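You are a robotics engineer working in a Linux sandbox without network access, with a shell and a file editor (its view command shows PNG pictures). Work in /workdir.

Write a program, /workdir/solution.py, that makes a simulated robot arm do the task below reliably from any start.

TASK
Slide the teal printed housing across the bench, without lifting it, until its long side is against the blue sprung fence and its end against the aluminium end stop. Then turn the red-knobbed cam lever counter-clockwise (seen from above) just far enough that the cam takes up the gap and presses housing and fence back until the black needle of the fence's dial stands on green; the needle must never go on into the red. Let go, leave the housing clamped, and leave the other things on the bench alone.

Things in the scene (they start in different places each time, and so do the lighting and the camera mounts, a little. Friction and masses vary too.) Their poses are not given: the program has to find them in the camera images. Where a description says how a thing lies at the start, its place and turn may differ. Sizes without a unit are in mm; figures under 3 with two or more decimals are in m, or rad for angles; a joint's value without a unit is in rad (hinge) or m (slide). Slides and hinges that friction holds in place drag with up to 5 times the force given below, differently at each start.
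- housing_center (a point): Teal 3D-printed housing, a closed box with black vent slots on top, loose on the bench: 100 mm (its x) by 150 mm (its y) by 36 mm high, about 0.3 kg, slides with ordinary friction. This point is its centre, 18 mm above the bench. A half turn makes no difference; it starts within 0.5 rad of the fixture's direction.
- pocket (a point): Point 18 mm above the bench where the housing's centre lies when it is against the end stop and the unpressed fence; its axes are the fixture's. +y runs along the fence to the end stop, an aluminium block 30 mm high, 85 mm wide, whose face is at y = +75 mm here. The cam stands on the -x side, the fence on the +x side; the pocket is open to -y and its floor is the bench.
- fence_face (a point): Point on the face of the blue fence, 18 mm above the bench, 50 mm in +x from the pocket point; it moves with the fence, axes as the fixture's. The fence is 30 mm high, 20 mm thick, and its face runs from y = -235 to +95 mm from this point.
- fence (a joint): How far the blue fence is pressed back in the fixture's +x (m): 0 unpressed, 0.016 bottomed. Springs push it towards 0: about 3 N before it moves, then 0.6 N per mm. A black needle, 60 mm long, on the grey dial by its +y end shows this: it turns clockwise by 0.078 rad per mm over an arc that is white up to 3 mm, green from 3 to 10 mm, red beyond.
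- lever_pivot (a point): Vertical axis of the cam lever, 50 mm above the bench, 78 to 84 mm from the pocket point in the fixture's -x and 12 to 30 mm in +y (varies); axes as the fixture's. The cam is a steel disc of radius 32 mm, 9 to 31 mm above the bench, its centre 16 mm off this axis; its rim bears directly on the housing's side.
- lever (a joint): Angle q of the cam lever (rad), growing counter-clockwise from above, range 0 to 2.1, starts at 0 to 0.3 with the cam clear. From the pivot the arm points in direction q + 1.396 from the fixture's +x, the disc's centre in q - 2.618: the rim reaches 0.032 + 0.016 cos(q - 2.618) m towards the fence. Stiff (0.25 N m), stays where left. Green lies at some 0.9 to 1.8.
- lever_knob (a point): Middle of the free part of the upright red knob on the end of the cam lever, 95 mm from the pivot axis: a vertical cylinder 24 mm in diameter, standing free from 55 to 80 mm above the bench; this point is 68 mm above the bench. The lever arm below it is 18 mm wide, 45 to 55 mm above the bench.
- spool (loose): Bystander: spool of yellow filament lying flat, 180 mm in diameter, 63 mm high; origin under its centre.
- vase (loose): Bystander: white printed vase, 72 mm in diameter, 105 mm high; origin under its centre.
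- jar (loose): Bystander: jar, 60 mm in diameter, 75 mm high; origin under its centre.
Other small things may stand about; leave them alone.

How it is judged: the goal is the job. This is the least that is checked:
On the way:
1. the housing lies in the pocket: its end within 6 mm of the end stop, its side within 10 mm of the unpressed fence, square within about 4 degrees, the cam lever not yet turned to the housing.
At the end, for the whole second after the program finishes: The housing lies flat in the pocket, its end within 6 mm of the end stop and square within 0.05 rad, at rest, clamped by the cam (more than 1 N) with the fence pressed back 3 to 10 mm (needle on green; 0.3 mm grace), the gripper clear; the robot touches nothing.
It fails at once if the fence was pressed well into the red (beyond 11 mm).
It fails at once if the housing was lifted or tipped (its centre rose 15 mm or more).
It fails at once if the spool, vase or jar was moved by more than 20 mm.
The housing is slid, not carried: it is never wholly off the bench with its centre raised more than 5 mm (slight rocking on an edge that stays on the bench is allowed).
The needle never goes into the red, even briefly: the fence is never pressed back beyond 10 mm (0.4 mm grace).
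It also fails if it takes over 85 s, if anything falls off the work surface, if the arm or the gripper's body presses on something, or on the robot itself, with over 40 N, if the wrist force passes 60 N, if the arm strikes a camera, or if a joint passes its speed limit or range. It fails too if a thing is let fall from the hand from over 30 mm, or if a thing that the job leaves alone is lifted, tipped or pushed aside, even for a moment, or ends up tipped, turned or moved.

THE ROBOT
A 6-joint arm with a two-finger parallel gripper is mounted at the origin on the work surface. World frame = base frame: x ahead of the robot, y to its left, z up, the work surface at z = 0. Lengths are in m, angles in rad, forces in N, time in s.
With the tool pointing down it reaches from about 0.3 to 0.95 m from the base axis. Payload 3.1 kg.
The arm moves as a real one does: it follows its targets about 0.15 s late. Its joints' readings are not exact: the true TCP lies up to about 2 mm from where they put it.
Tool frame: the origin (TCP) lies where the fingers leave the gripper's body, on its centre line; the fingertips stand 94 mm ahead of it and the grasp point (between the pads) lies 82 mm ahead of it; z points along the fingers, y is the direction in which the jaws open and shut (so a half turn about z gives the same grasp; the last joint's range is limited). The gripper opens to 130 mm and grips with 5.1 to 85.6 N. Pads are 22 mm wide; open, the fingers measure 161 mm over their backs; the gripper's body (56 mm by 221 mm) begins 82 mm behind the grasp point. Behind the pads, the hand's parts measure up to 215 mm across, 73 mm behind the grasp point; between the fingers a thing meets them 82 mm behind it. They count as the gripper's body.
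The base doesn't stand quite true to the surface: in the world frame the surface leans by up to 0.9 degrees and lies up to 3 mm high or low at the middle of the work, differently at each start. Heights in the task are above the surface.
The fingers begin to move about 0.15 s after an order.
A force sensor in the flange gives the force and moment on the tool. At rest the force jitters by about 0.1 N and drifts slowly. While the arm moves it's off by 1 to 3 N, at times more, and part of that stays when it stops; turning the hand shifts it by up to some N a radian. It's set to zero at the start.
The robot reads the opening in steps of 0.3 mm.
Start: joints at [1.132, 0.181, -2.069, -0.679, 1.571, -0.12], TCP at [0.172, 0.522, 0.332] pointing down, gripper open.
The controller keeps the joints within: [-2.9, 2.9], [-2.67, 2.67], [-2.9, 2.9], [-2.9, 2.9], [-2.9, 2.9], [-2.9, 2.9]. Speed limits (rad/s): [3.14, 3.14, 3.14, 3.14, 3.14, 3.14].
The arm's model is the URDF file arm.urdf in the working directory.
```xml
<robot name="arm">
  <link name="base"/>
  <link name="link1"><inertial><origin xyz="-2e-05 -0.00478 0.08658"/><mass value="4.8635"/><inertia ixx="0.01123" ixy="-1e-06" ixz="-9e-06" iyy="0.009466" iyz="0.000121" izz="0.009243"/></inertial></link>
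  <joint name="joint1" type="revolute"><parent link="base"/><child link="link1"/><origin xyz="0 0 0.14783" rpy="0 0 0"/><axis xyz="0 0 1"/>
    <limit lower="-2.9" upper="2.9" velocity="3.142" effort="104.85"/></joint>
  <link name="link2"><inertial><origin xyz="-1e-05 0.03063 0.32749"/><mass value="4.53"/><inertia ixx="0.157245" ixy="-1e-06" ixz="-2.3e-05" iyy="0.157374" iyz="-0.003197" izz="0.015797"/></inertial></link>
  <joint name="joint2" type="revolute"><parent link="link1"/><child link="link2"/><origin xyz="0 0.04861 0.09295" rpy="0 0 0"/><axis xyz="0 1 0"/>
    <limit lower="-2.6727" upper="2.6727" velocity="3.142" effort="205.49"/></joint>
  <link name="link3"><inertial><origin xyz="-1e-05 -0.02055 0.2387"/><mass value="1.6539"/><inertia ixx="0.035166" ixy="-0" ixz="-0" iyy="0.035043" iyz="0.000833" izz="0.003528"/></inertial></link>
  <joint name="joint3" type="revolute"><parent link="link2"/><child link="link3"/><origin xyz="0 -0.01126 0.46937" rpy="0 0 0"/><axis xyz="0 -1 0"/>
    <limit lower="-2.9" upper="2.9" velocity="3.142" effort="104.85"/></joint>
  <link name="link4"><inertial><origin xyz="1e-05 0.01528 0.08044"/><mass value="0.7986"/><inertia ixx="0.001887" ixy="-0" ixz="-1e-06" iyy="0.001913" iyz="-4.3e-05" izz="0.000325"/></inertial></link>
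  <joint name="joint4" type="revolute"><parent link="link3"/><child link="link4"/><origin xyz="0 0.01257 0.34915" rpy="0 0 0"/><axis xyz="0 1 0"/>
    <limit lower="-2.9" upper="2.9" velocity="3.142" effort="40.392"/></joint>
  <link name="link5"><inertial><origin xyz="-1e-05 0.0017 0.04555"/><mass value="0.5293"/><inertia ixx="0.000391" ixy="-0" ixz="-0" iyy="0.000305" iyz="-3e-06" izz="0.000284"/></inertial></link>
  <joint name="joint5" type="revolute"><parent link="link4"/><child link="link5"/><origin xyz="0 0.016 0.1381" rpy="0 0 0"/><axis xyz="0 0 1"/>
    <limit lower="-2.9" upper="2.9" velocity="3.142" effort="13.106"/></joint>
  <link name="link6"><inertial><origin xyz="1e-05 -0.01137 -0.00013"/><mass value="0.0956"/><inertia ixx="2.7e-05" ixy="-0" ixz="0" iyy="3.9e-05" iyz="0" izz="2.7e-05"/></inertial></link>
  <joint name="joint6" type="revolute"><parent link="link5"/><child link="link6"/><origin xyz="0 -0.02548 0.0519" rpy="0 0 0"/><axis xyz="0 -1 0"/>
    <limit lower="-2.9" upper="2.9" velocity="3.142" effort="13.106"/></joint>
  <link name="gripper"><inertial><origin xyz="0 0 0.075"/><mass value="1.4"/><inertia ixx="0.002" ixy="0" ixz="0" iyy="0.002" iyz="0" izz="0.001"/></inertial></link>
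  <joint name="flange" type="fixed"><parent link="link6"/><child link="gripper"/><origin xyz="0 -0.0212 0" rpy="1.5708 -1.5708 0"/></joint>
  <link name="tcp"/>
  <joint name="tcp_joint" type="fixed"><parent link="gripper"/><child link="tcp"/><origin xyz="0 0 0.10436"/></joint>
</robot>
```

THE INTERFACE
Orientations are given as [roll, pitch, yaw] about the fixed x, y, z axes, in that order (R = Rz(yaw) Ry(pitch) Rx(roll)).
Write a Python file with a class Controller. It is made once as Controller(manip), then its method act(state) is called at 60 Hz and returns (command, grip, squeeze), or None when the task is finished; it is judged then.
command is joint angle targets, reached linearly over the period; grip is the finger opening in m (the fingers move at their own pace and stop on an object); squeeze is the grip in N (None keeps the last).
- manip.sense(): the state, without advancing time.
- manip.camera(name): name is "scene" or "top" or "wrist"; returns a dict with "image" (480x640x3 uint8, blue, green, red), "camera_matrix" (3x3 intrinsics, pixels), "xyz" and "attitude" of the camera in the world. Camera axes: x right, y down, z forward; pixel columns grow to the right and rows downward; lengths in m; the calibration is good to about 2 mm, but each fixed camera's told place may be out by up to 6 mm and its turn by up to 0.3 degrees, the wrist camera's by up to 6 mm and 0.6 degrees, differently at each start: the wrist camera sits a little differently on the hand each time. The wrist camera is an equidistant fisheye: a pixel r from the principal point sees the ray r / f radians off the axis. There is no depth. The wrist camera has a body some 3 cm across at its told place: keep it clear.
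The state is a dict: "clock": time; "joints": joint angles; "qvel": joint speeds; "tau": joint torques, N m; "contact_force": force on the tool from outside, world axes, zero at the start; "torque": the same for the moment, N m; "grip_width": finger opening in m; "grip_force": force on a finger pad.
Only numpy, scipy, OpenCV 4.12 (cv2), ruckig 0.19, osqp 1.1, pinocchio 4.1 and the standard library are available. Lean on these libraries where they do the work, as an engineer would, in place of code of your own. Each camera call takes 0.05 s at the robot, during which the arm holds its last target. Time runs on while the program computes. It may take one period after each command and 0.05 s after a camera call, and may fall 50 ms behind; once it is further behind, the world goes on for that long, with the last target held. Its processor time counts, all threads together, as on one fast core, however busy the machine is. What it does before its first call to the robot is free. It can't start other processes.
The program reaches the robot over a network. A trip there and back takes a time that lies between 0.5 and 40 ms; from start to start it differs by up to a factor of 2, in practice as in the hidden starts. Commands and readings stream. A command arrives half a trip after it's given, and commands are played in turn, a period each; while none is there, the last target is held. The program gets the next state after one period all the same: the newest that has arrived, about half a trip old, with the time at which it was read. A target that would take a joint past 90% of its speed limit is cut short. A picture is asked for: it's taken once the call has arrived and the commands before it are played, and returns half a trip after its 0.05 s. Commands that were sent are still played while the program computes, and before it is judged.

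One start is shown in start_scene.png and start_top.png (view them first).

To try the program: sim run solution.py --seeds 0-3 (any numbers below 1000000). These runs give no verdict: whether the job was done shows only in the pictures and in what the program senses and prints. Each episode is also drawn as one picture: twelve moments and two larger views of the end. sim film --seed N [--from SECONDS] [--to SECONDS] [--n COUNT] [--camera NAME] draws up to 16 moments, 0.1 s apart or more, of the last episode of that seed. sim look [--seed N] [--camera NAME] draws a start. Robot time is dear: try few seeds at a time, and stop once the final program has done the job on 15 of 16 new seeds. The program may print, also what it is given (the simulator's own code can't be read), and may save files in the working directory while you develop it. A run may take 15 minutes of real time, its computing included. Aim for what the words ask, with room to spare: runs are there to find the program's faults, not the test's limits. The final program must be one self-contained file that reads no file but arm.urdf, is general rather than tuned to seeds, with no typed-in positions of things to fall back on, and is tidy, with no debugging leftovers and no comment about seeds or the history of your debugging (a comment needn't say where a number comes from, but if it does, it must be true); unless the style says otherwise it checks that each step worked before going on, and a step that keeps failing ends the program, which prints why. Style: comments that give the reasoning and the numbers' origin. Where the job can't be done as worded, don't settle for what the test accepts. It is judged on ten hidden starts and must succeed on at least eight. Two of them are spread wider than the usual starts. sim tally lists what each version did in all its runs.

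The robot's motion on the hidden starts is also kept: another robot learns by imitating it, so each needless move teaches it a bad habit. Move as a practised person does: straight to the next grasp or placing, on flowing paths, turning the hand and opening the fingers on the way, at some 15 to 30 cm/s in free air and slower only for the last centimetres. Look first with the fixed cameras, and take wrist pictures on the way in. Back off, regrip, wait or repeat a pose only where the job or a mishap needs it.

View /workdir/start_scene.png

View /workdir/start_top.png

```bash
cd /workdir; ls -la; cat arm.urdf | head -5; sim --help; nproc; python -V; python -c "import matplotlib"
```

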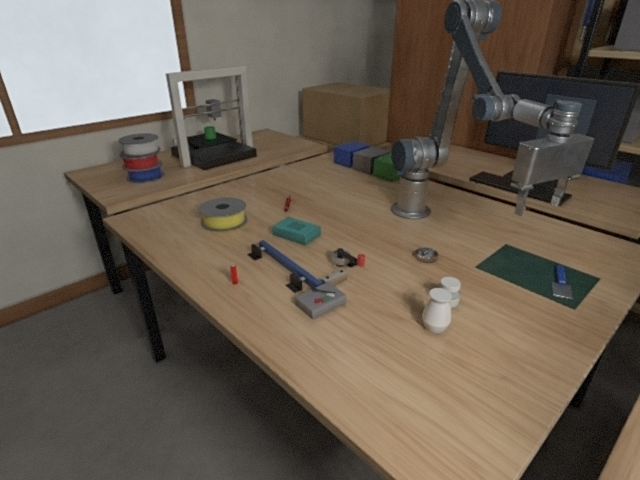

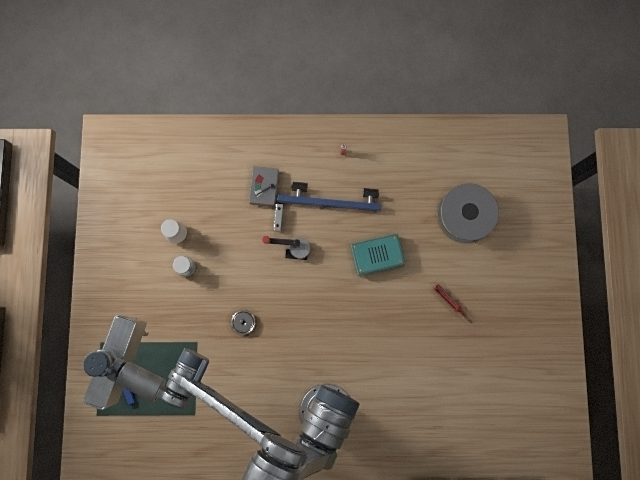

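```text
total 804
drwxr-xr-x  3 agent agent   4096 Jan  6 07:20 .
drwxr-xr-x 23 root  root    4096 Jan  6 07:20 ..
-rw-r--r--  1 agent agent   3044 Jan  1  1970 arm.urdf
drwxr-xr-x  2 agent agent   4096 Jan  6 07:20 pics
-rw-r--r--  1 agent agent 417404 Jan  1  1970 start_scene.png
-rw-r--r--  1 agent agent 386258 Jan  1  1970 start_top.png
<robot name="arm">
  <link name="base"/>
  <link name="link1"><inertial><origin xyz="-2e-05 -0.00478 0.08658"/><mass value="4.8635"/><inertia ixx="0.01123" ixy="-1e-06" ixz="-9e-06" iyy="0.009466" iyz="0.000121" izz="0.009243"/></inertial></link>
  <joint name="joint1" type="revolute"><parent link="base"/><child link="link1"/><origin xyz="0 0 0.14783" rpy="0 0 0"/><axis xyz="0 0 1"/>
    <limit lower="-2.9" upper="2.9" velocity="3.142" effort="104.85"/></joint>
usage: sim [-h] {run,look,film,tally} ...

positional arguments:
  {run,look,film,tally}

options:
  -h, --help            show this help message and exit
4
Python 3.13.15
Traceback (most recent call last):
  File "<string>", line 1, in <module>
    import matplotlib
ModuleNotFoundError: No module named 'matplotlib'
```

```bash
cd /workdir; for c in run look film tally; do sim $c --help; done; sim look --seed 1 --camera top; sim look --seed 1 --camera wrist; ls pics
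```

```text
usage: sim run [-h] [--seeds SEEDS] [--film] program

positional arguments:
  program

options:
  -h, --help     show this help message and exit
  --seeds SEEDS
  --film
usage: sim look [-h] [--seed SEED] [--camera CAMERA]

options:
  -h, --help       show this help message and exit
  --seed SEED
  --camera CAMERA
usage: sim film [-h] [--seed SEED] [--from START] [--to STOP] [--n N]
                [--camera CAMERA]

options:
  -h, --help       show this help message and exit
  --seed SEED
  --from START
  --to STOP
  --n N
  --camera CAMERA
usage: sim tally [-h] [program]

positional arguments:
  program

options:
  -h, --help  show this help message and exit
picture: /workdir/pics/look_1.png
picture: /workdir/pics/look_2.png
look_1.png
look_2.png
```

```bash
cd /workdir; mkdir -p dev data; cat > dev/snap.py <<'E'
import numpy as np, pickle, glob, os
class Controller:
    def __init__(s, m):
        d={c:m.camera(c) for c in ("top","scene","wrist")}
        d['state']=m.sense()
        n=len(glob.glob('data/snap_*.pkl'))
        import time
        pickle.dump(d,open('data/snap_%d.pkl'%int(time.time()*1000),'wb'))
        for c in ("top","scene","wrist"): print(c,d[c]['xyz'],d[c]['attitude'],np.array(d[c]['camera_matrix']).ravel())
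        print(d['state'])
    def act(s,st): return None
E
time sim run dev/snap.py --seeds 0-7; ls data pics
```

View /workdir/pics/look_2.png

```text
seed 0: ran (1.48 s)
  peaks (forces smoothed over 0.04 s; joint_speed as a share of its limit): {'wrist_N': 0.02, 'joint_speed': 0.0}
  printed:
    top [ 0.2280072  -0.01407188  1.89351582] [-2.96050838  0.00805374 -1.57809705] [610.4261774    0.         319.42101147   0.         610.4261774
     231.63557294   0.           0.           1.        ]
    scene [1.32708598 0.86029073 0.76387143] [-2.11740193 -0.01459238  2.40492764] [416.9216444    0.         317.79223194   0.         416.9216444
     244.76475981   0.           0.           1.        ]
    wrist [0.21028917 0.58074177 0.41320419] [ 2.89594442  0.00373175 -0.31777141] [371.64829954   0.         317.35077115   0.         371.64829954
     239.92782893   0.           0.           1.        ]
    {'clock': 0.1833, 'joints': array([ 1.13241088,  0.18080037, -2.07346165, -0.67680486,  1.57331459,
           -0.12007104]), 'qvel': array([ 3.62645661e-04,  2.97320168e-04,  3.59096348e-04, -5.10864460e-06,
           -4.02390036e-04,  2.23648550e-04]), 'tau': array([-3.66793864e-02, -2.65665460e+01,  1.46168133e+01, -4.37743612e+00,
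           -2.14302361e-02, -7.51024607e-03]), 'contact_force': array([ 0.11012873,  0.14776893, -0.00064451]), 'torque': array([-0.00066453, -0.00365914,  0.00310395]), 'grip_force': 0.0, 'grip_width': 0.13047999999999998}
seed 1: ran (1.47 s)
  peaks (forces smoothed over 0.04 s; joint_speed as a share of its limit): {'wrist_N': 0.02, 'joint_speed': 0.0}
  printed:
    top [0.23379019 0.01388323 1.91594938] [-2.96785248  0.00508626 -1.59071671] [610.4261774    0.         319.42101147   0.         610.4261774
     231.63557294   0.           0.           1.        ]
    scene [1.33849526 0.84580856 0.70539103] [-2.09056013 -0.01550491  2.38650903] [416.9216444    0.         317.79223194   0.         416.9216444
     244.76475981   0.           0.           1.        ]
    wrist [0.21139564 0.58233685 0.41288069] [ 2.89600474  0.00396438 -0.31833877] [371.64829954   0.         317.35077115   0.         371.64829954
     239.92782893   0.           0.           1.        ]
    {'clock': 0.175, 'joints': array([ 1.13185432,  0.18483833, -2.06933574, -0.6767495 ,  1.57355378,
           -0.12006028]), 'qvel': array([-2.62736185e-05, -2.51494705e-04, -7.92779516e-04, -1.42840708e-04,
            4.65329402e-04, -4.96270253e-04]), 'tau': array([-2.13896211e+00, -2.18537093e+01,  1.85439949e+01, -4.42042174e+00,
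           -1.83041621e-02, -1.01450211e-02]), 'contact_force': array([ 0.00284973, -0.07552218, -0.18682994]), 'torque': array([-0.00057163, -0.00548339,  0.00583069]), 'grip_force': 0.0, 'grip_width': 0.13047999999999998}
seed 2: ran (1.47 s)
  peaks (forces smoothed over 0.04 s; joint_speed as a share of its limit): {'wrist_N': 0.31, 'joint_speed': 0.0}
  printed:
    top [0.21637842 0.00931732 1.91587236] [-2.95394365 -0.00773886 -1.55641982] [610.4261774    0.         319.42101147   0.         610.4261774
     231.63557294   0.           0.           1.        ]
    scene [1.34422159 0.86504006 0.75046986] [-2.11076155  0.01687072  2.39681986] [416.9216444    0.         317.79223194   0.         416.9216444
     244.76475981   0.           0.           1.        ]
    wrist [0.21100606 0.58123535 0.41073676] [ 2.89205249  0.00420092 -0.31849148] [371.64829954   0.         317.35077115   0.         371.64829954
     239.92782893   0.           0.           1.        ]
    {'clock': 0.175, 'joints': array([ 1.13170318,  0.18484918, -2.07346633, -0.67692018,  1.5733159 ,
           -0.12007595]), 'qvel': array([ 0.00044888,  0.00130993, -0.00181111,  0.00065784,  0.00048505,
            0.00025213]), 'tau': array([-9.40507694e-02, -2.21503911e+01,  1.45135731e+01, -4.35364618e+00,
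            5.11469450e-02, -1.17174241e-02]), 'contact_force': array([-0.11973529, -0.38215187,  0.11990165]), 'torque': array([-3.93726349e-04,  1.33669179e-03, -6.48790737e-05]), 'grip_force': 0.0, 'grip_width': 0.13047999999999998}
seed 3: ran (1.47 s)
  peaks (forces smoothed over 0.04 s; joint_speed as a share of its limit): {'wrist_N': 0.02, 'joint_speed': 0.0}
  printed:
    top [0.20595438 0.00419703 1.9108213 ] [-2.96159563  0.00521362 -1.54762611] [610.4261774    0.         319.42101147   0.         610.4261774
     231.63557294   0.           0.           1.        ]
    scene [1.33428444 0.85412804 0.75431717] [-2.11787891  0.01515375  2.39747256] [416.9216444    0.         317.79223194   0.         416.9216444
     244.76475981   0.           0.           1.        ]
    wrist [0.21224573 0.58125449 0.41540468] [ 2.89936503e+00 -1.38304348e-03 -3.19713884e-01] [371.64829954   0.         317.35077115   0.         371.64829954
     239.92782893   0.           0.           1.        ]
    {'clock': 0.1667, 'joints': array([ 1.13039388,  0.18079701, -2.06933841, -0.67670134,  1.56865084,
           -0.12011942]), 'qvel': array([ 0.00012421,  0.00068556, -0.00011551,  0.00025877, -0.00014489,
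           -0.000185  ]), 'tau': array([ 2.96147623e-01, -2.66853233e+01,  1.84034889e+01, -4.45121543e+00,
            1.15807610e-01,  1.44188620e-02]), 'contact_force': array([-0.20990854, -0.06237493, -0.06897364]), 'torque': array([0.00259658, 0.00127107, 0.00288282]), 'grip_force': 0.0, 'grip_width': 0.13047999999999998}
seed 4: ran (1.47 s)
  peaks (forces smoothed over 0.04 s; joint_speed as a share of its limit): {'wrist_N': 0.02, 'joint_speed': 0.0}
  printed:
    top [0.22796972 0.00428205 1.92129741] [-2.96337371  0.00457925 -1.55903099] [610.4261774    0.         319.42101147   0.         610.4261774
     231.63557294   0.           0.           1.        ]
    scene [1.34949331 0.88439311 0.73465637] [-2.08236617e+00  2.13898184e-03  2.38276480e+00] [416.9216444    0.         317.79223194   0.         416.9216444
     244.76475981   0.           0.           1.        ]
    wrist [0.20971271 0.58094532 0.4131926 ] [ 2.89593899  0.00373482 -0.31679875] [371.64829954   0.         317.35077115   0.         371.64829954
     239.92782893   0.           0.           1.        ]
    {'clock': 0.175, 'joints': array([ 1.1333916 ,  0.18079764, -2.0734716 , -0.67680164,  1.57331858,
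           -0.12006431]), 'qvel': array([-8.04552138e-04,  7.46623835e-04, -9.18266053e-04, -8.41176175e-05,
           -1.68232916e-04,  1.12410682e-04]), 'tau': array([-1.86587232e-01, -2.62279366e+01,  1.47256898e+01, -4.39149444e+00,
           -1.45499696e-02, -1.28043001e-03]), 'contact_force': array([ 0.28316513,  0.08628544, -0.13199908]), 'torque': array([ 0.00081474,  0.00097813, -0.00376219]), 'grip_force': 0.0, 'grip_width': 0.13047999999999998}
seed 5: ran (1.47 s)
  peaks (forces smoothed over 0.04 s; joint_speed as a share of its limit): {'wrist_N': 0.02, 'joint_speed': 0.0}
  printed:
    top [ 2.20490248e-01 -3.73472192e-04  1.90225930e+00] [-2.96293381  0.00369684 -1.58683703] [610.4261774    0.         319.42101147   0.         610.4261774
     231.63557294   0.           0.           1.        ]
    scene [1.3334207  0.84483256 0.74988448] [-2.10639556 -0.02988285  2.42426084] [416.9216444    0.         317.79223194   0.         416.9216444
     244.76475981   0.           0.           1.        ]
    wrist [0.21033666 0.58198209 0.41535772] [ 2.89992932  0.00325136 -0.31696417] [371.64829954   0.         317.35077115   0.         371.64829954
     239.92782893   0.           0.           1.        ]
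    {'clock': 0.1667, 'joints': array([ 1.13320726,  0.18079733, -2.06933551, -0.67670497,  1.57331891,
           -0.120068  ]), 'qvel': array([-0.00014653, -0.00047926,  0.00129032, -0.00032957,  0.00011818,
            0.00067746]), 'tau': array([-6.70141019e-02, -2.67279612e+01,  1.83874378e+01, -4.43038461e+00,
            5.18593014e-02,  3.35611397e-04]), 'contact_force': array([ 0.12366071,  0.0070584 , -0.17079395]), 'torque': array([0.00741031, 0.0091133 , 0.00651339]), 'grip_force': 0.0, 'grip_width': 0.13047999999999998}
seed 6: ran (1.47 s)
  peaks (forces smoothed over 0.04 s; joint_speed as a share of its limit): {'wrist_N': 0.03, 'joint_speed': 0.0}
  printed:
    top [ 0.26752366 -0.00682307  1.9109563 ] [-2.98031291e+00 -1.75693571e-03 -1.55815627e+00] [610.4261774    0.         319.42101147   0.         610.4261774
     231.63557294   0.           0.           1.        ]
    scene [1.33651622 0.85889534 0.74312511] [-2.10442089 -0.01071784  2.39763306] [416.9216444    0.         317.79223194   0.         416.9216444
     244.76475981   0.           0.           1.        ]
    wrist [0.21111004 0.58170152 0.41537957] [ 2.90001984  0.00328284 -0.31831842] [371.64829954   0.         317.35077115   0.         371.64829954
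     239.92782893   0.           0.           1.        ]
    {'clock': 0.175, 'joints': array([ 1.13185848,  0.18079941, -2.06933568, -0.67678564,  1.57336214,
           -0.12006207]), 'qvel': array([ 5.87922012e-04,  3.90800868e-05, -4.36525921e-04,  8.90724959e-04,
           -8.43463711e-05,  4.14260163e-04]), 'tau': array([ -2.11655411, -26.36862935,  18.54547636,  -4.45953339,
             0.06359741,  -0.0719425 ]), 'contact_force': array([ 0.0342753 , -0.21260925,  0.11993098]), 'torque': array([-0.00658253, -0.00488099, -0.00137196]), 'grip_force': 0.0, 'grip_width': 0.13047999999999998}
seed 7: ran (1.47 s)
  peaks (forces smoothed over 0.04 s; joint_speed as a share of its limit): {'wrist_N': 0.02, 'joint_speed': 0.0}
  printed:
    top [ 0.19348969 -0.0202004   1.89466166] [-2.94326129  0.01677086 -1.54128787] [610.4261774    0.         319.42101147   0.         610.4261774
     231.63557294   0.           0.           1.        ]
    scene [1.31603726 0.84063654 0.73217629] [-2.10409064  0.01812689  2.39600666] [416.9216444    0.         317.79223194   0.         416.9216444
     244.76475981   0.           0.           1.        ]
    wrist [0.2120499  0.58134503 0.41538677] [ 2.89980181e+00  1.49556875e-03 -3.19740916e-01] [371.64829954   0.         317.35077115   0.         371.64829954
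     239.92782893   0.           0.           1.        ]
    {'clock': 0.175, 'joints': array([ 1.13041546,  0.18079859, -2.06933421, -0.6767867 ,  1.57156286,
           -0.12007965]), 'qvel': array([ 2.53623665e-04, -2.36107999e-05,  2.96283945e-04, -1.80330420e-04,
            7.28713400e-04, -6.71668032e-04]), 'tau': array([ 2.16168922e-02, -2.68001384e+01,  1.83716109e+01, -4.43184269e+00,
            5.08671383e-02, -7.27894158e-04]), 'contact_force': array([-0.14435895, -0.02467222,  0.01890181]), 'torque': array([ 0.01046597,  0.0039394 , -0.00160082]), 'grip_force': 0.0, 'grip_width': 0.13047999999999998}
8 run
data:
snap_1799220085886.pkl
snap_1799220086748.pkl
snap_1799220086784.pkl
snap_1799220086879.pkl
snap_1799220089511.pkl
snap_1799220090594.pkl
snap_1799220090630.pkl
snap_1799220090640.pkl

pics:
look_1.png
look_2.png

real	0m8.270s
user	0m0.035s
sys	0m0.000s
```

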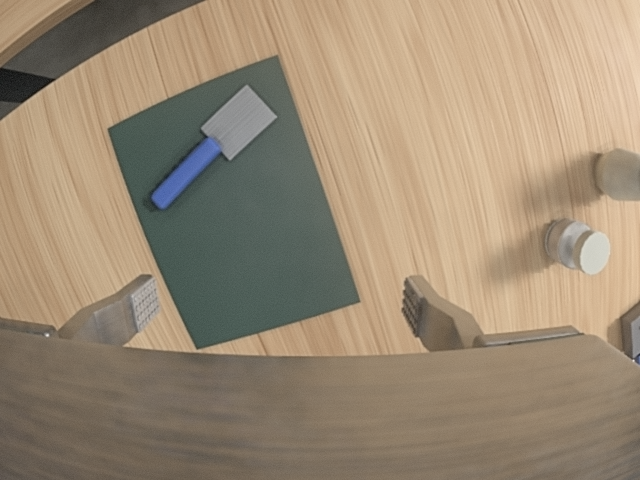

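```bash
cd /workdir; cat > dev/m.py <<'E'
import pickle,glob,cv2,numpy as np
D=[pickle.load(open(f,'rb')) for f in sorted(glob.glob('data/snap_*.pkl'))]
t=[cv2.resize(d['top']['image'][100:380,130:540],None,fx=2,fy=2,interpolation=cv2.INTER_CUBIC) for d in D]
cv2.imwrite('pics/tops.png',np.vstack([np.hstack(t[i:i+2]) for i in range(0,8,2)]))
t=[cv2.resize(d['scene']['image'][170:360,170:500],None,fx=2.4,fy=2.4,interpolation=cv2.INTER_CUBIC) for d in D]
cv2.imwrite('pics/scenes.png',np.vstack([np.hstack(t[i:i+2]) for i in range(0,8,2)]))
im=cv2.imread('start_top.png'); cv2.imwrite('pics/z.png',cv2.resize(im[150:290,235:425],None,fx=6,fy=6,interpolation=cv2.INTER_CUBIC))
E
python dev/m.py
```

View /workdir/pics/tops.png

View /workdir/pics/scenes.png

View /workdir/pics/z.png

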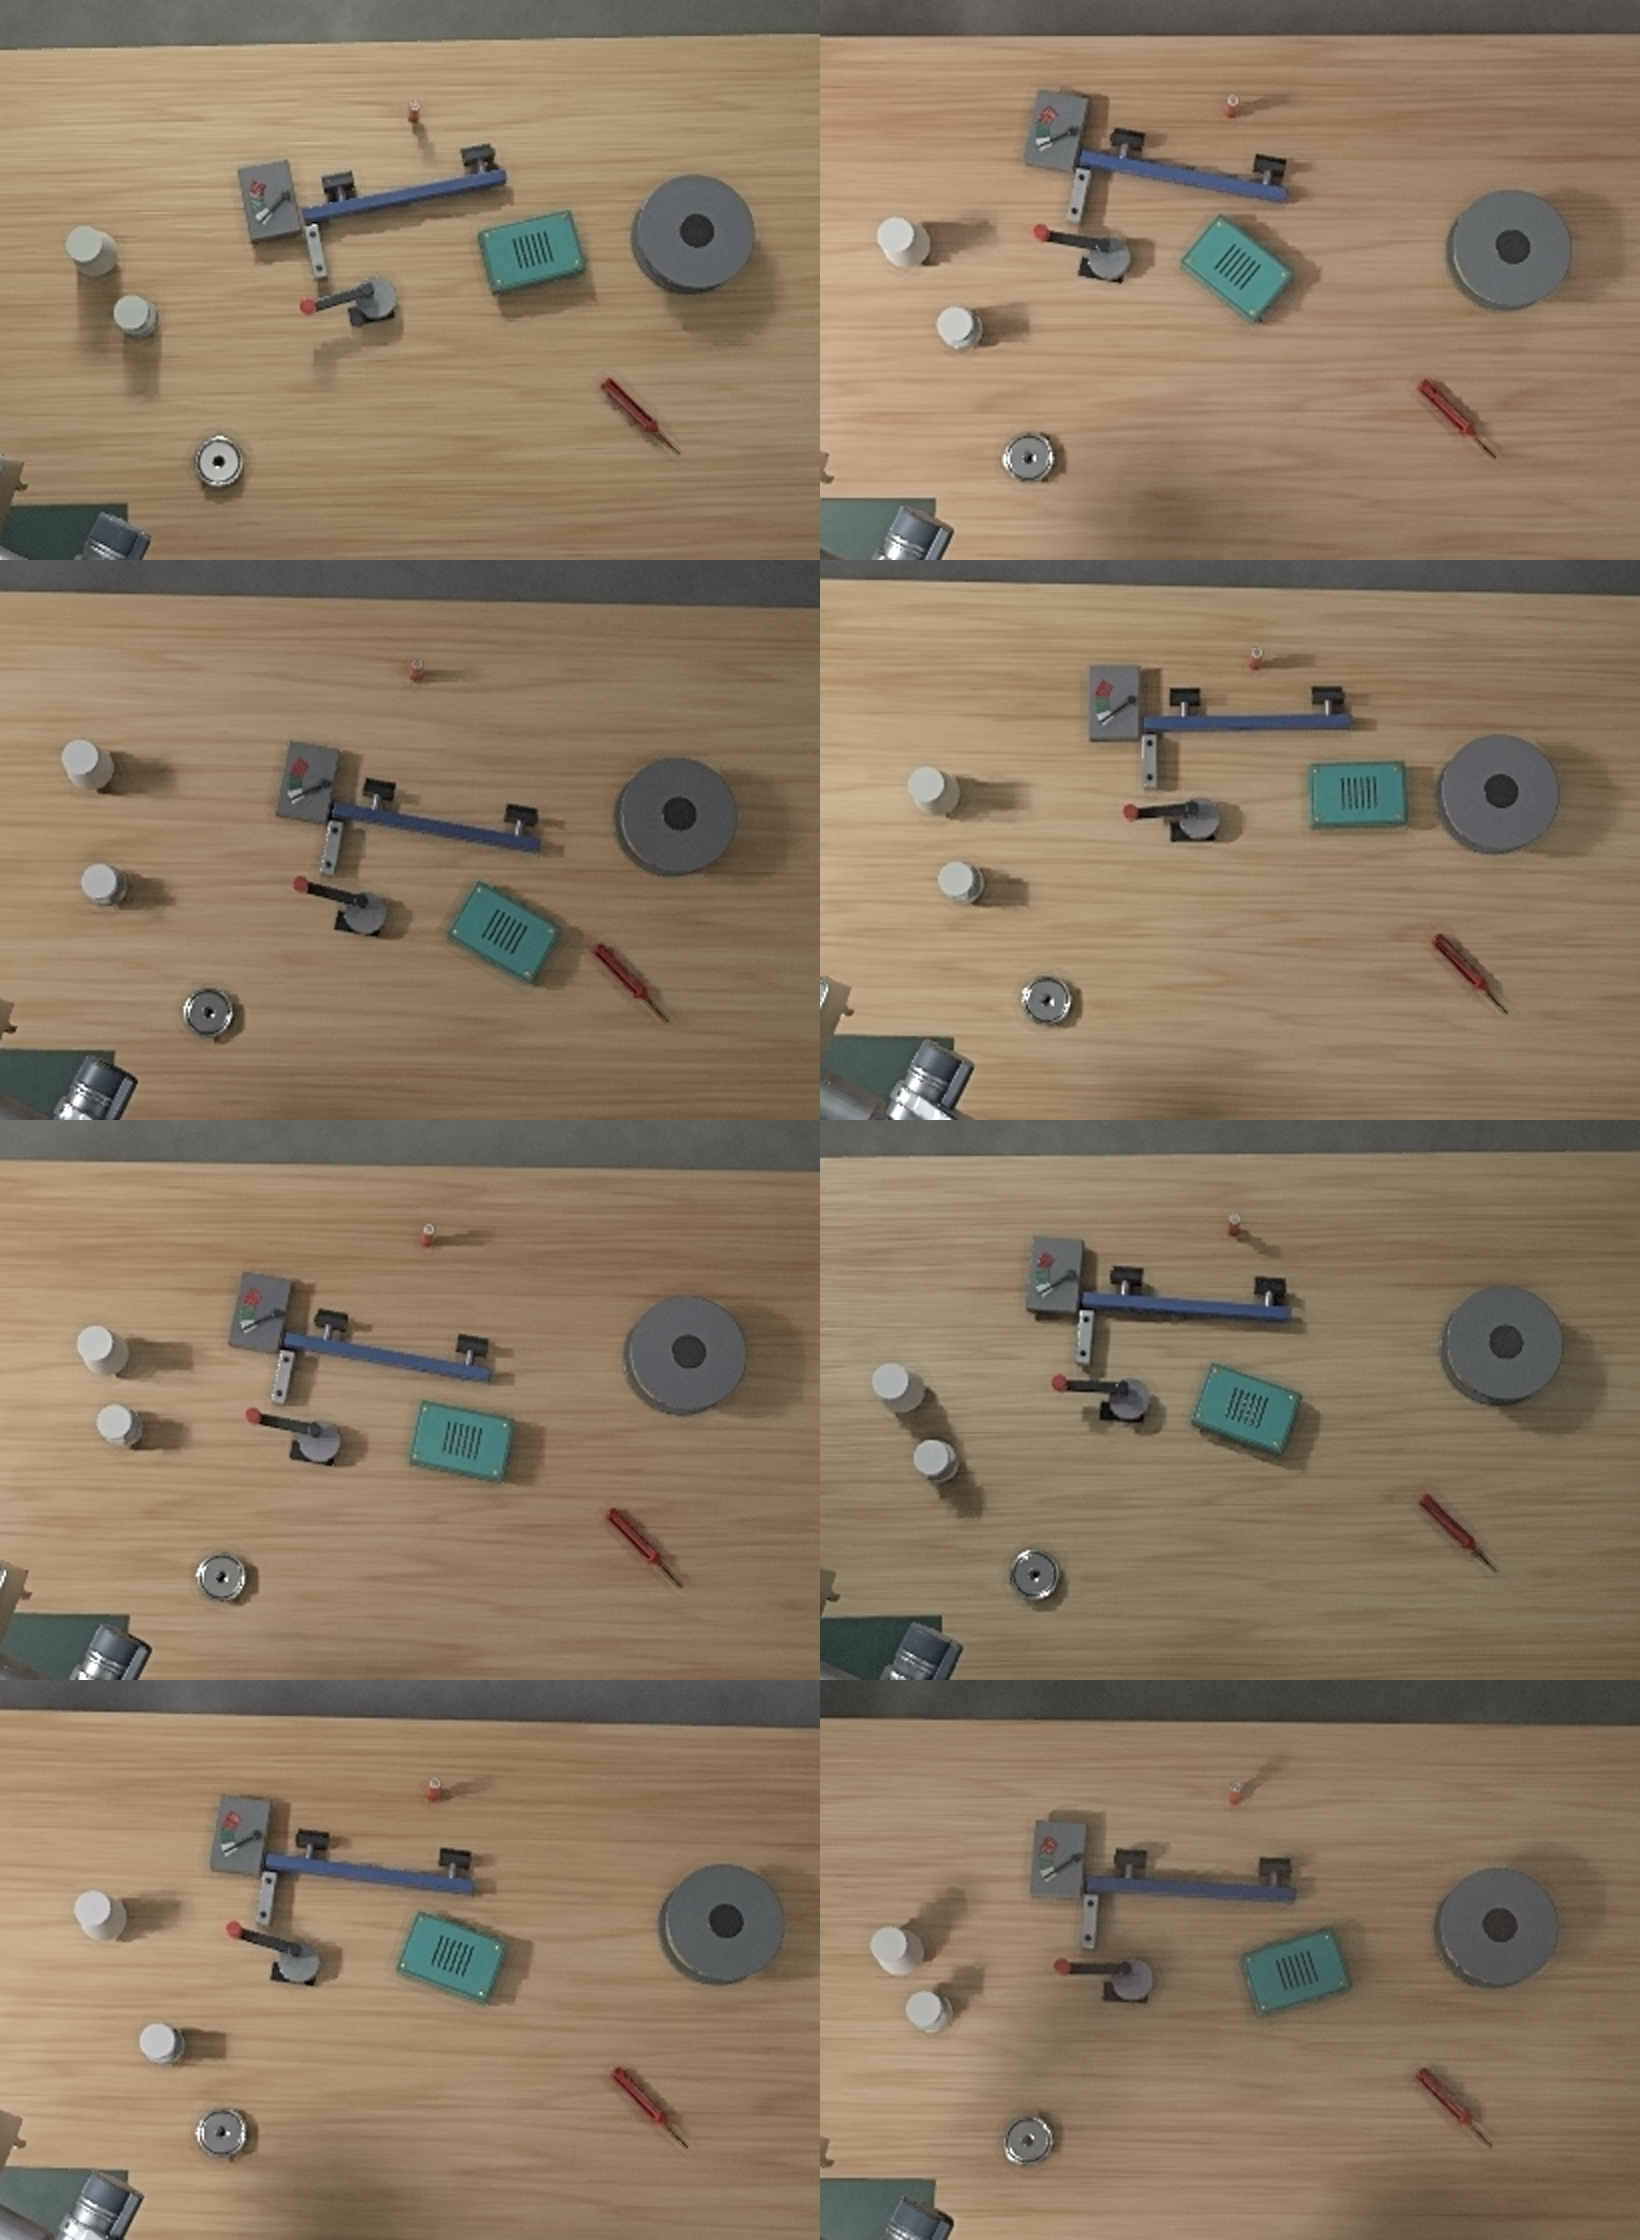

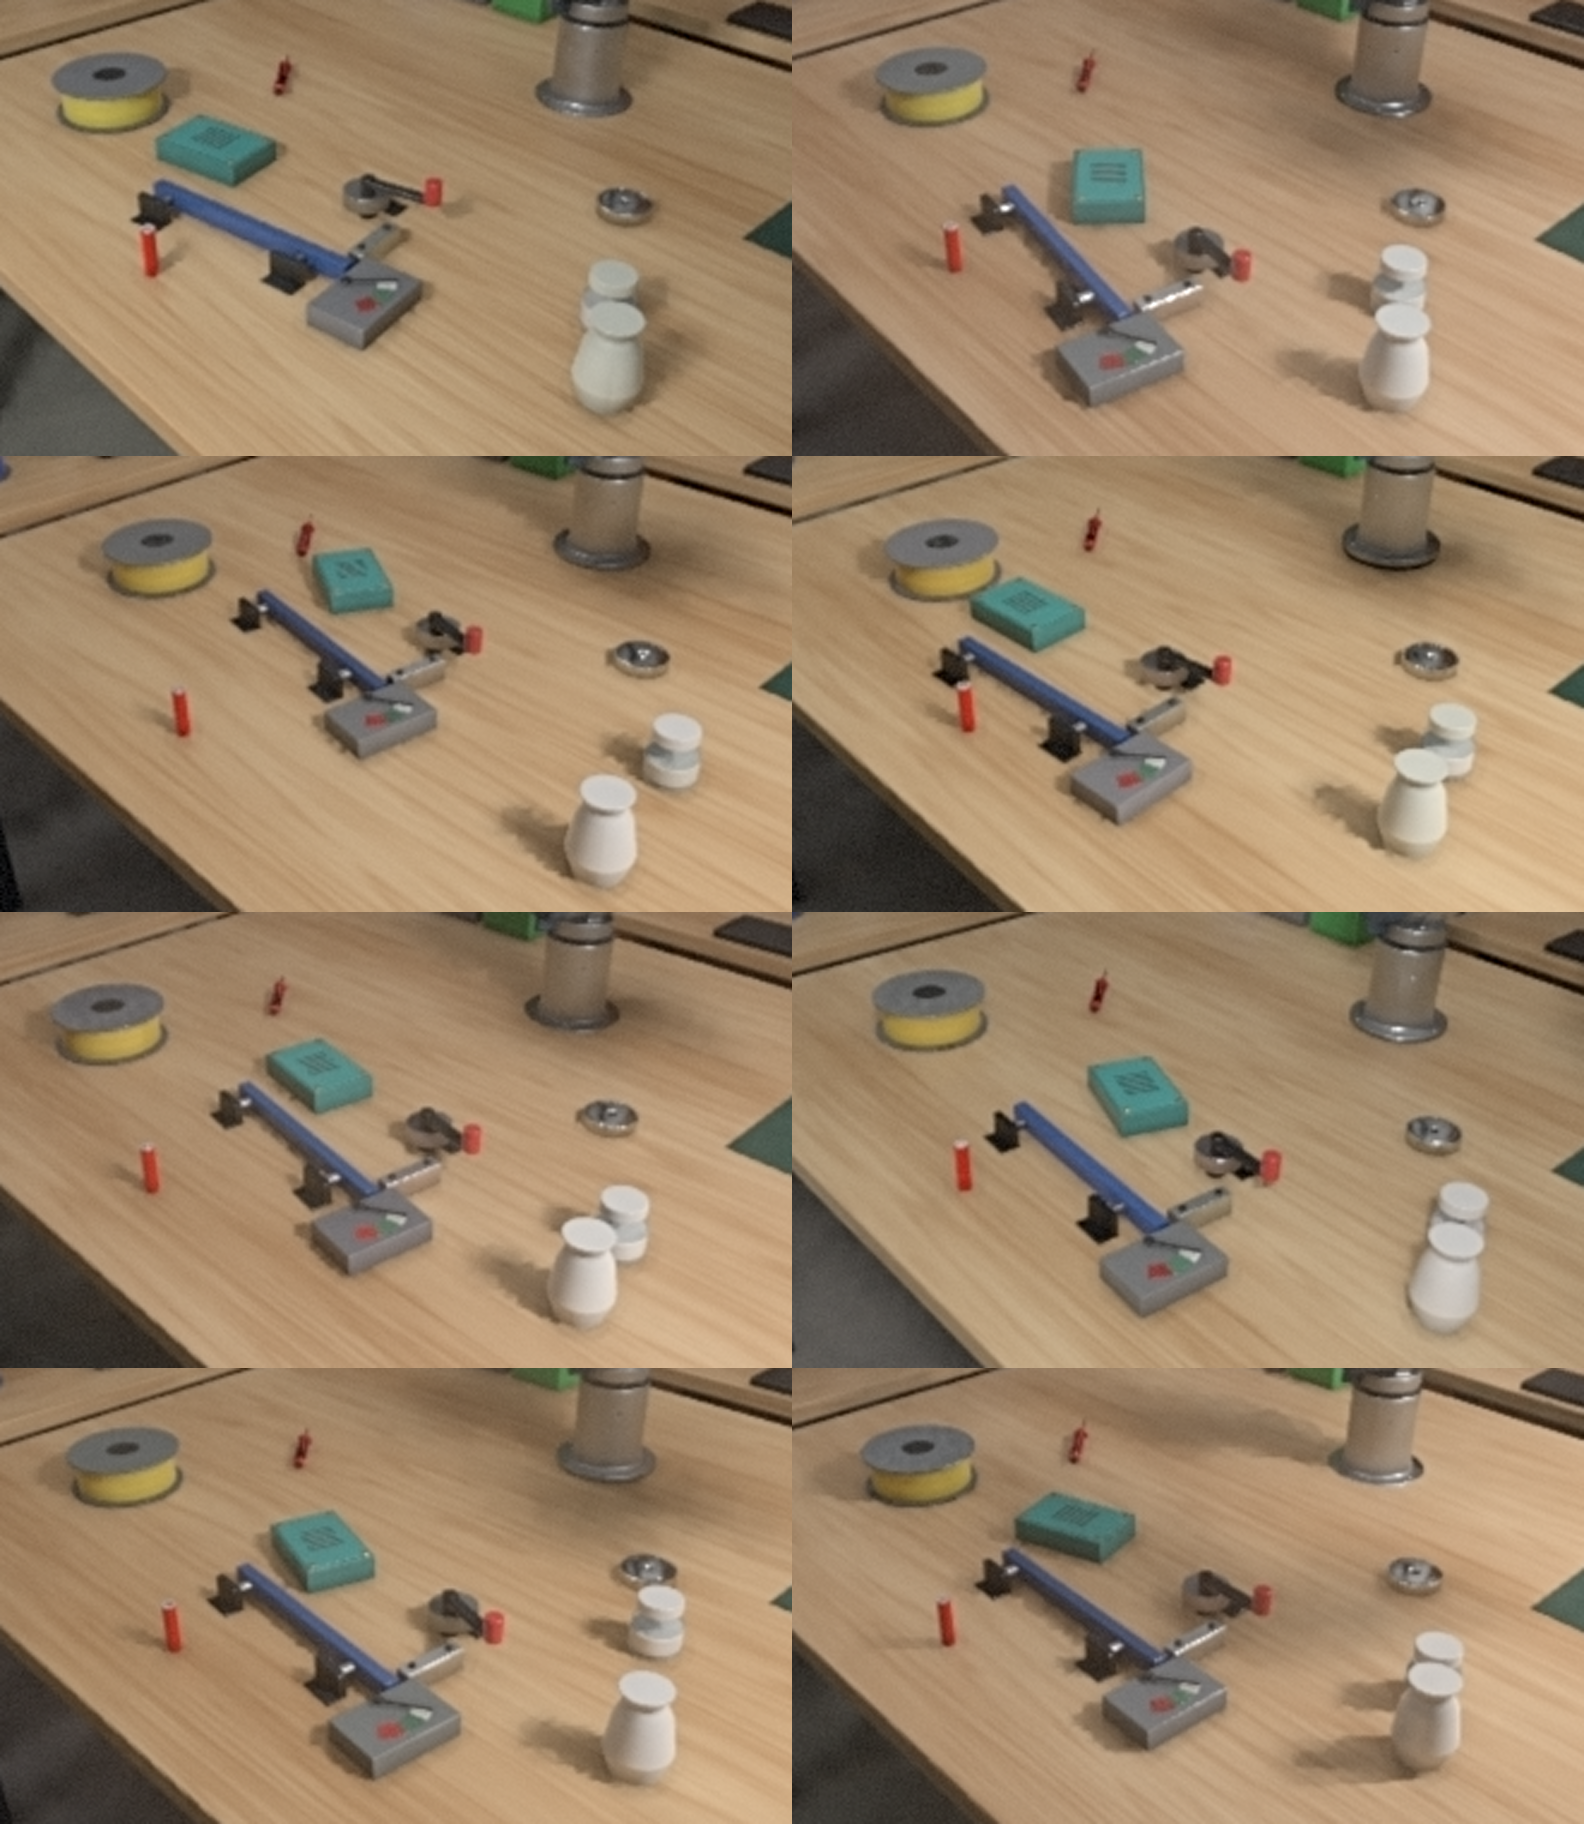

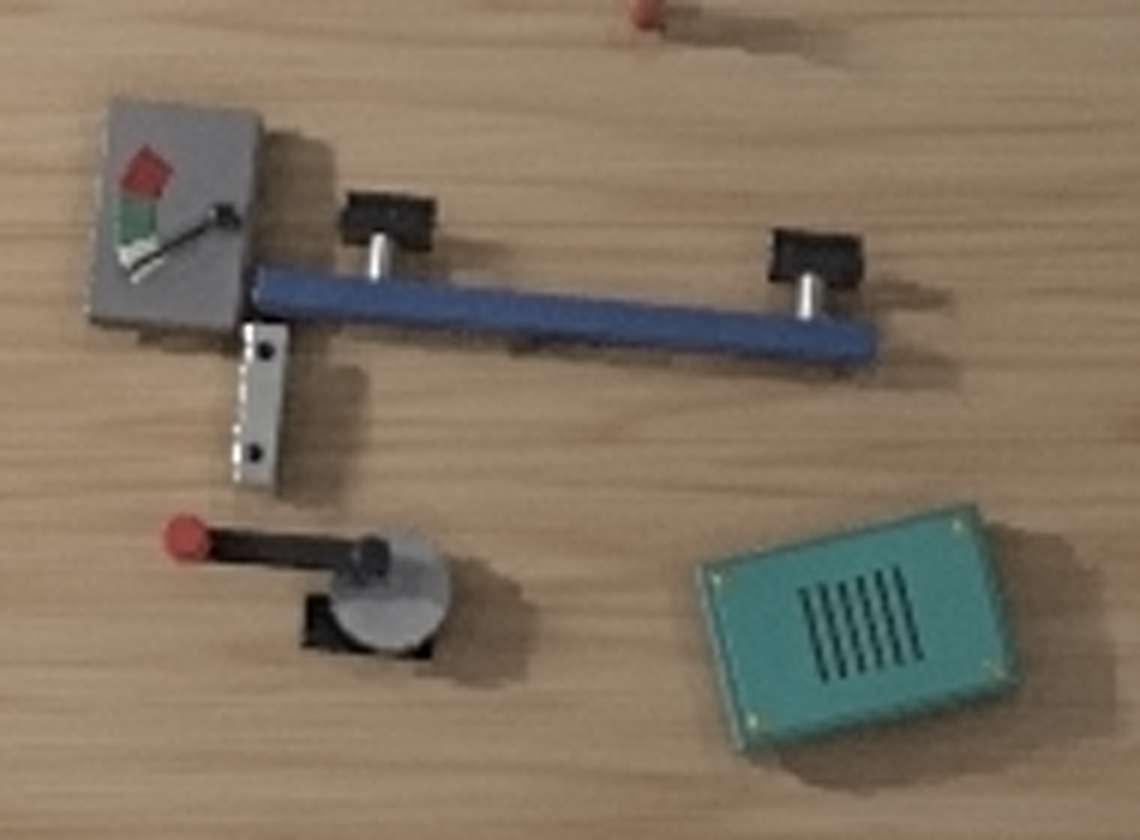

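```bash
cd /workdir; cat > dev/m2.py <<'E'
import pickle,glob,cv2,numpy as np, pinocchio as pin
from scipy.spatial.transform import Rotation as Ro
D=[pickle.load(open(f,'rb')) for f in sorted(glob.glob('data/snap_*.pkl'))]
t=[cv2.resize(np.hstack([d['wrist']['image'][250:370,60:200],d['wrist']['image'][250:370,380:520]]),None,fx=3,fy=3,interpolation=cv2.INTER_CUBIC) for d in D]
cv2.imwrite('pics/z.png',np.vstack([np.hstack(t[i:i+2]) for i in range(0,8,2)]))
m=pin.buildModelFromUrdf('arm.urdf');da=m.createData();f=m.getFrameId('tcp')
np.set_printoptions(precision=4,suppress=True)
for d in D:
    pin.framesForwardKinematics(m,da,d['state']['joints']);T=da.oMf[f]
    R=Ro.from_euler('xyz',d['wrist']['attitude']).as_matrix()
    print(T.translation,Ro.from_matrix(T.rotation).as_euler('xyz'),T.rotation.T@(d['wrist']['xyz']-T.translation),Ro.from_matrix(T.rotation.T@R).as_euler('xyz'))
print(T.rotation)
for d in D:
    h=cv2.cvtColor(d['top']['image'],cv2.COLOR_BGR2HSV)
    for nm,lo,hi in(('teal',(75,70,40),(98,255,255)),('blue',(102,80,40),(125,255,255))):
        k=cv2.inRange(h,lo,hi);n,l,s,c=cv2.connectedComponentsWithStats(k)
        print(nm,[(s[i,4],np.median(h[l==i],0)) for i in range(1,n) if s[i,4]>60])
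E
python dev/m2.py
```

View /workdir/pics/z.png

```text
[0.172  0.5224 0.3294] [-3.1381  0.0063  1.2519] [ 0.0687  0.0183 -0.084 ] [-0.2393 -0.0004  1.5702]
[0.1709 0.5208 0.3297] [-3.1383  0.0063  1.2525] [ 0.0687  0.0183 -0.084 ] [-0.2393 -0.0004  1.5702]
[0.1715 0.521  0.3275] [-3.1378  0.0102  1.2518] [ 0.0687  0.0183 -0.084 ] [-0.2393 -0.0004  1.5702]
[0.1733 0.5215 0.3316] [3.1398 0.0029 1.2505] [ 0.0687  0.0183 -0.084 ] [-0.2394 -0.0004  1.5702]
[0.1704 0.521  0.3297] [-3.1383  0.0063  1.2535] [ 0.0687  0.0183 -0.084 ] [-0.2393 -0.0004  1.5702]
[0.1712 0.5223 0.3316] [-3.1388  0.0023  1.2533] [ 0.0687  0.0184 -0.084 ] [-0.2394 -0.0004  1.5702]
[0.1729 0.5217 0.3316] [-3.1405  0.0024  1.2505] [ 0.0687  0.0183 -0.084 ] [-0.2394 -0.0004  1.5702]
[0.1719 0.5221 0.3316] [-3.1387  0.0022  1.2519] [ 0.0687  0.0183 -0.084 ] [-0.2393 -0.0004  1.5702]
[[ 0.3135  0.9496 -0.0034]
 [ 0.9496 -0.3135 -0.0012]
 [-0.0022 -0.0029 -1.    ]]
teal [(np.int32(1260), array([ 88., 102., 129.]))]
blue [(np.int32(470), array([110.,  95., 121.])), (np.int32(181), array([110., 129., 100.]))]
teal [(np.int32(1317), array([ 88., 102., 142.]))]
blue [(np.int32(513), array([110., 106., 128.])), (np.int32(153), array([111., 109., 157.]))]
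teal [(np.int32(1352), array([ 89., 106., 107.]))]
blue [(np.int32(399), array([111., 103.,  83.])), (np.int32(180), array([112., 123., 105.]))]
teal [(np.int32(1287), array([ 88., 102., 121.]))]
blue [(np.int32(410), array([111., 102., 105.])), (np.int32(186), array([110.5, 116. , 119.5]))]
teal [(np.int32(1281), array([ 88., 100., 126.]))]
blue [(np.int32(433), array([109., 102., 111.])), (np.int32(162), array([110., 118., 128.]))]
teal [(np.int32(1341), array([ 88., 104., 117.]))]
blue [(np.int32(587), array([110., 101., 108.])), (np.int32(191), array([110., 138.,  92.]))]
teal [(np.int32(1323), array([ 89., 104., 129.]))]
blue [(np.int32(470), array([111., 104., 117.])), (np.int32(196), array([112. , 117. , 144.5]))]
teal [(np.int32(984), array([ 86.,  84., 102.]))]
blue []
```

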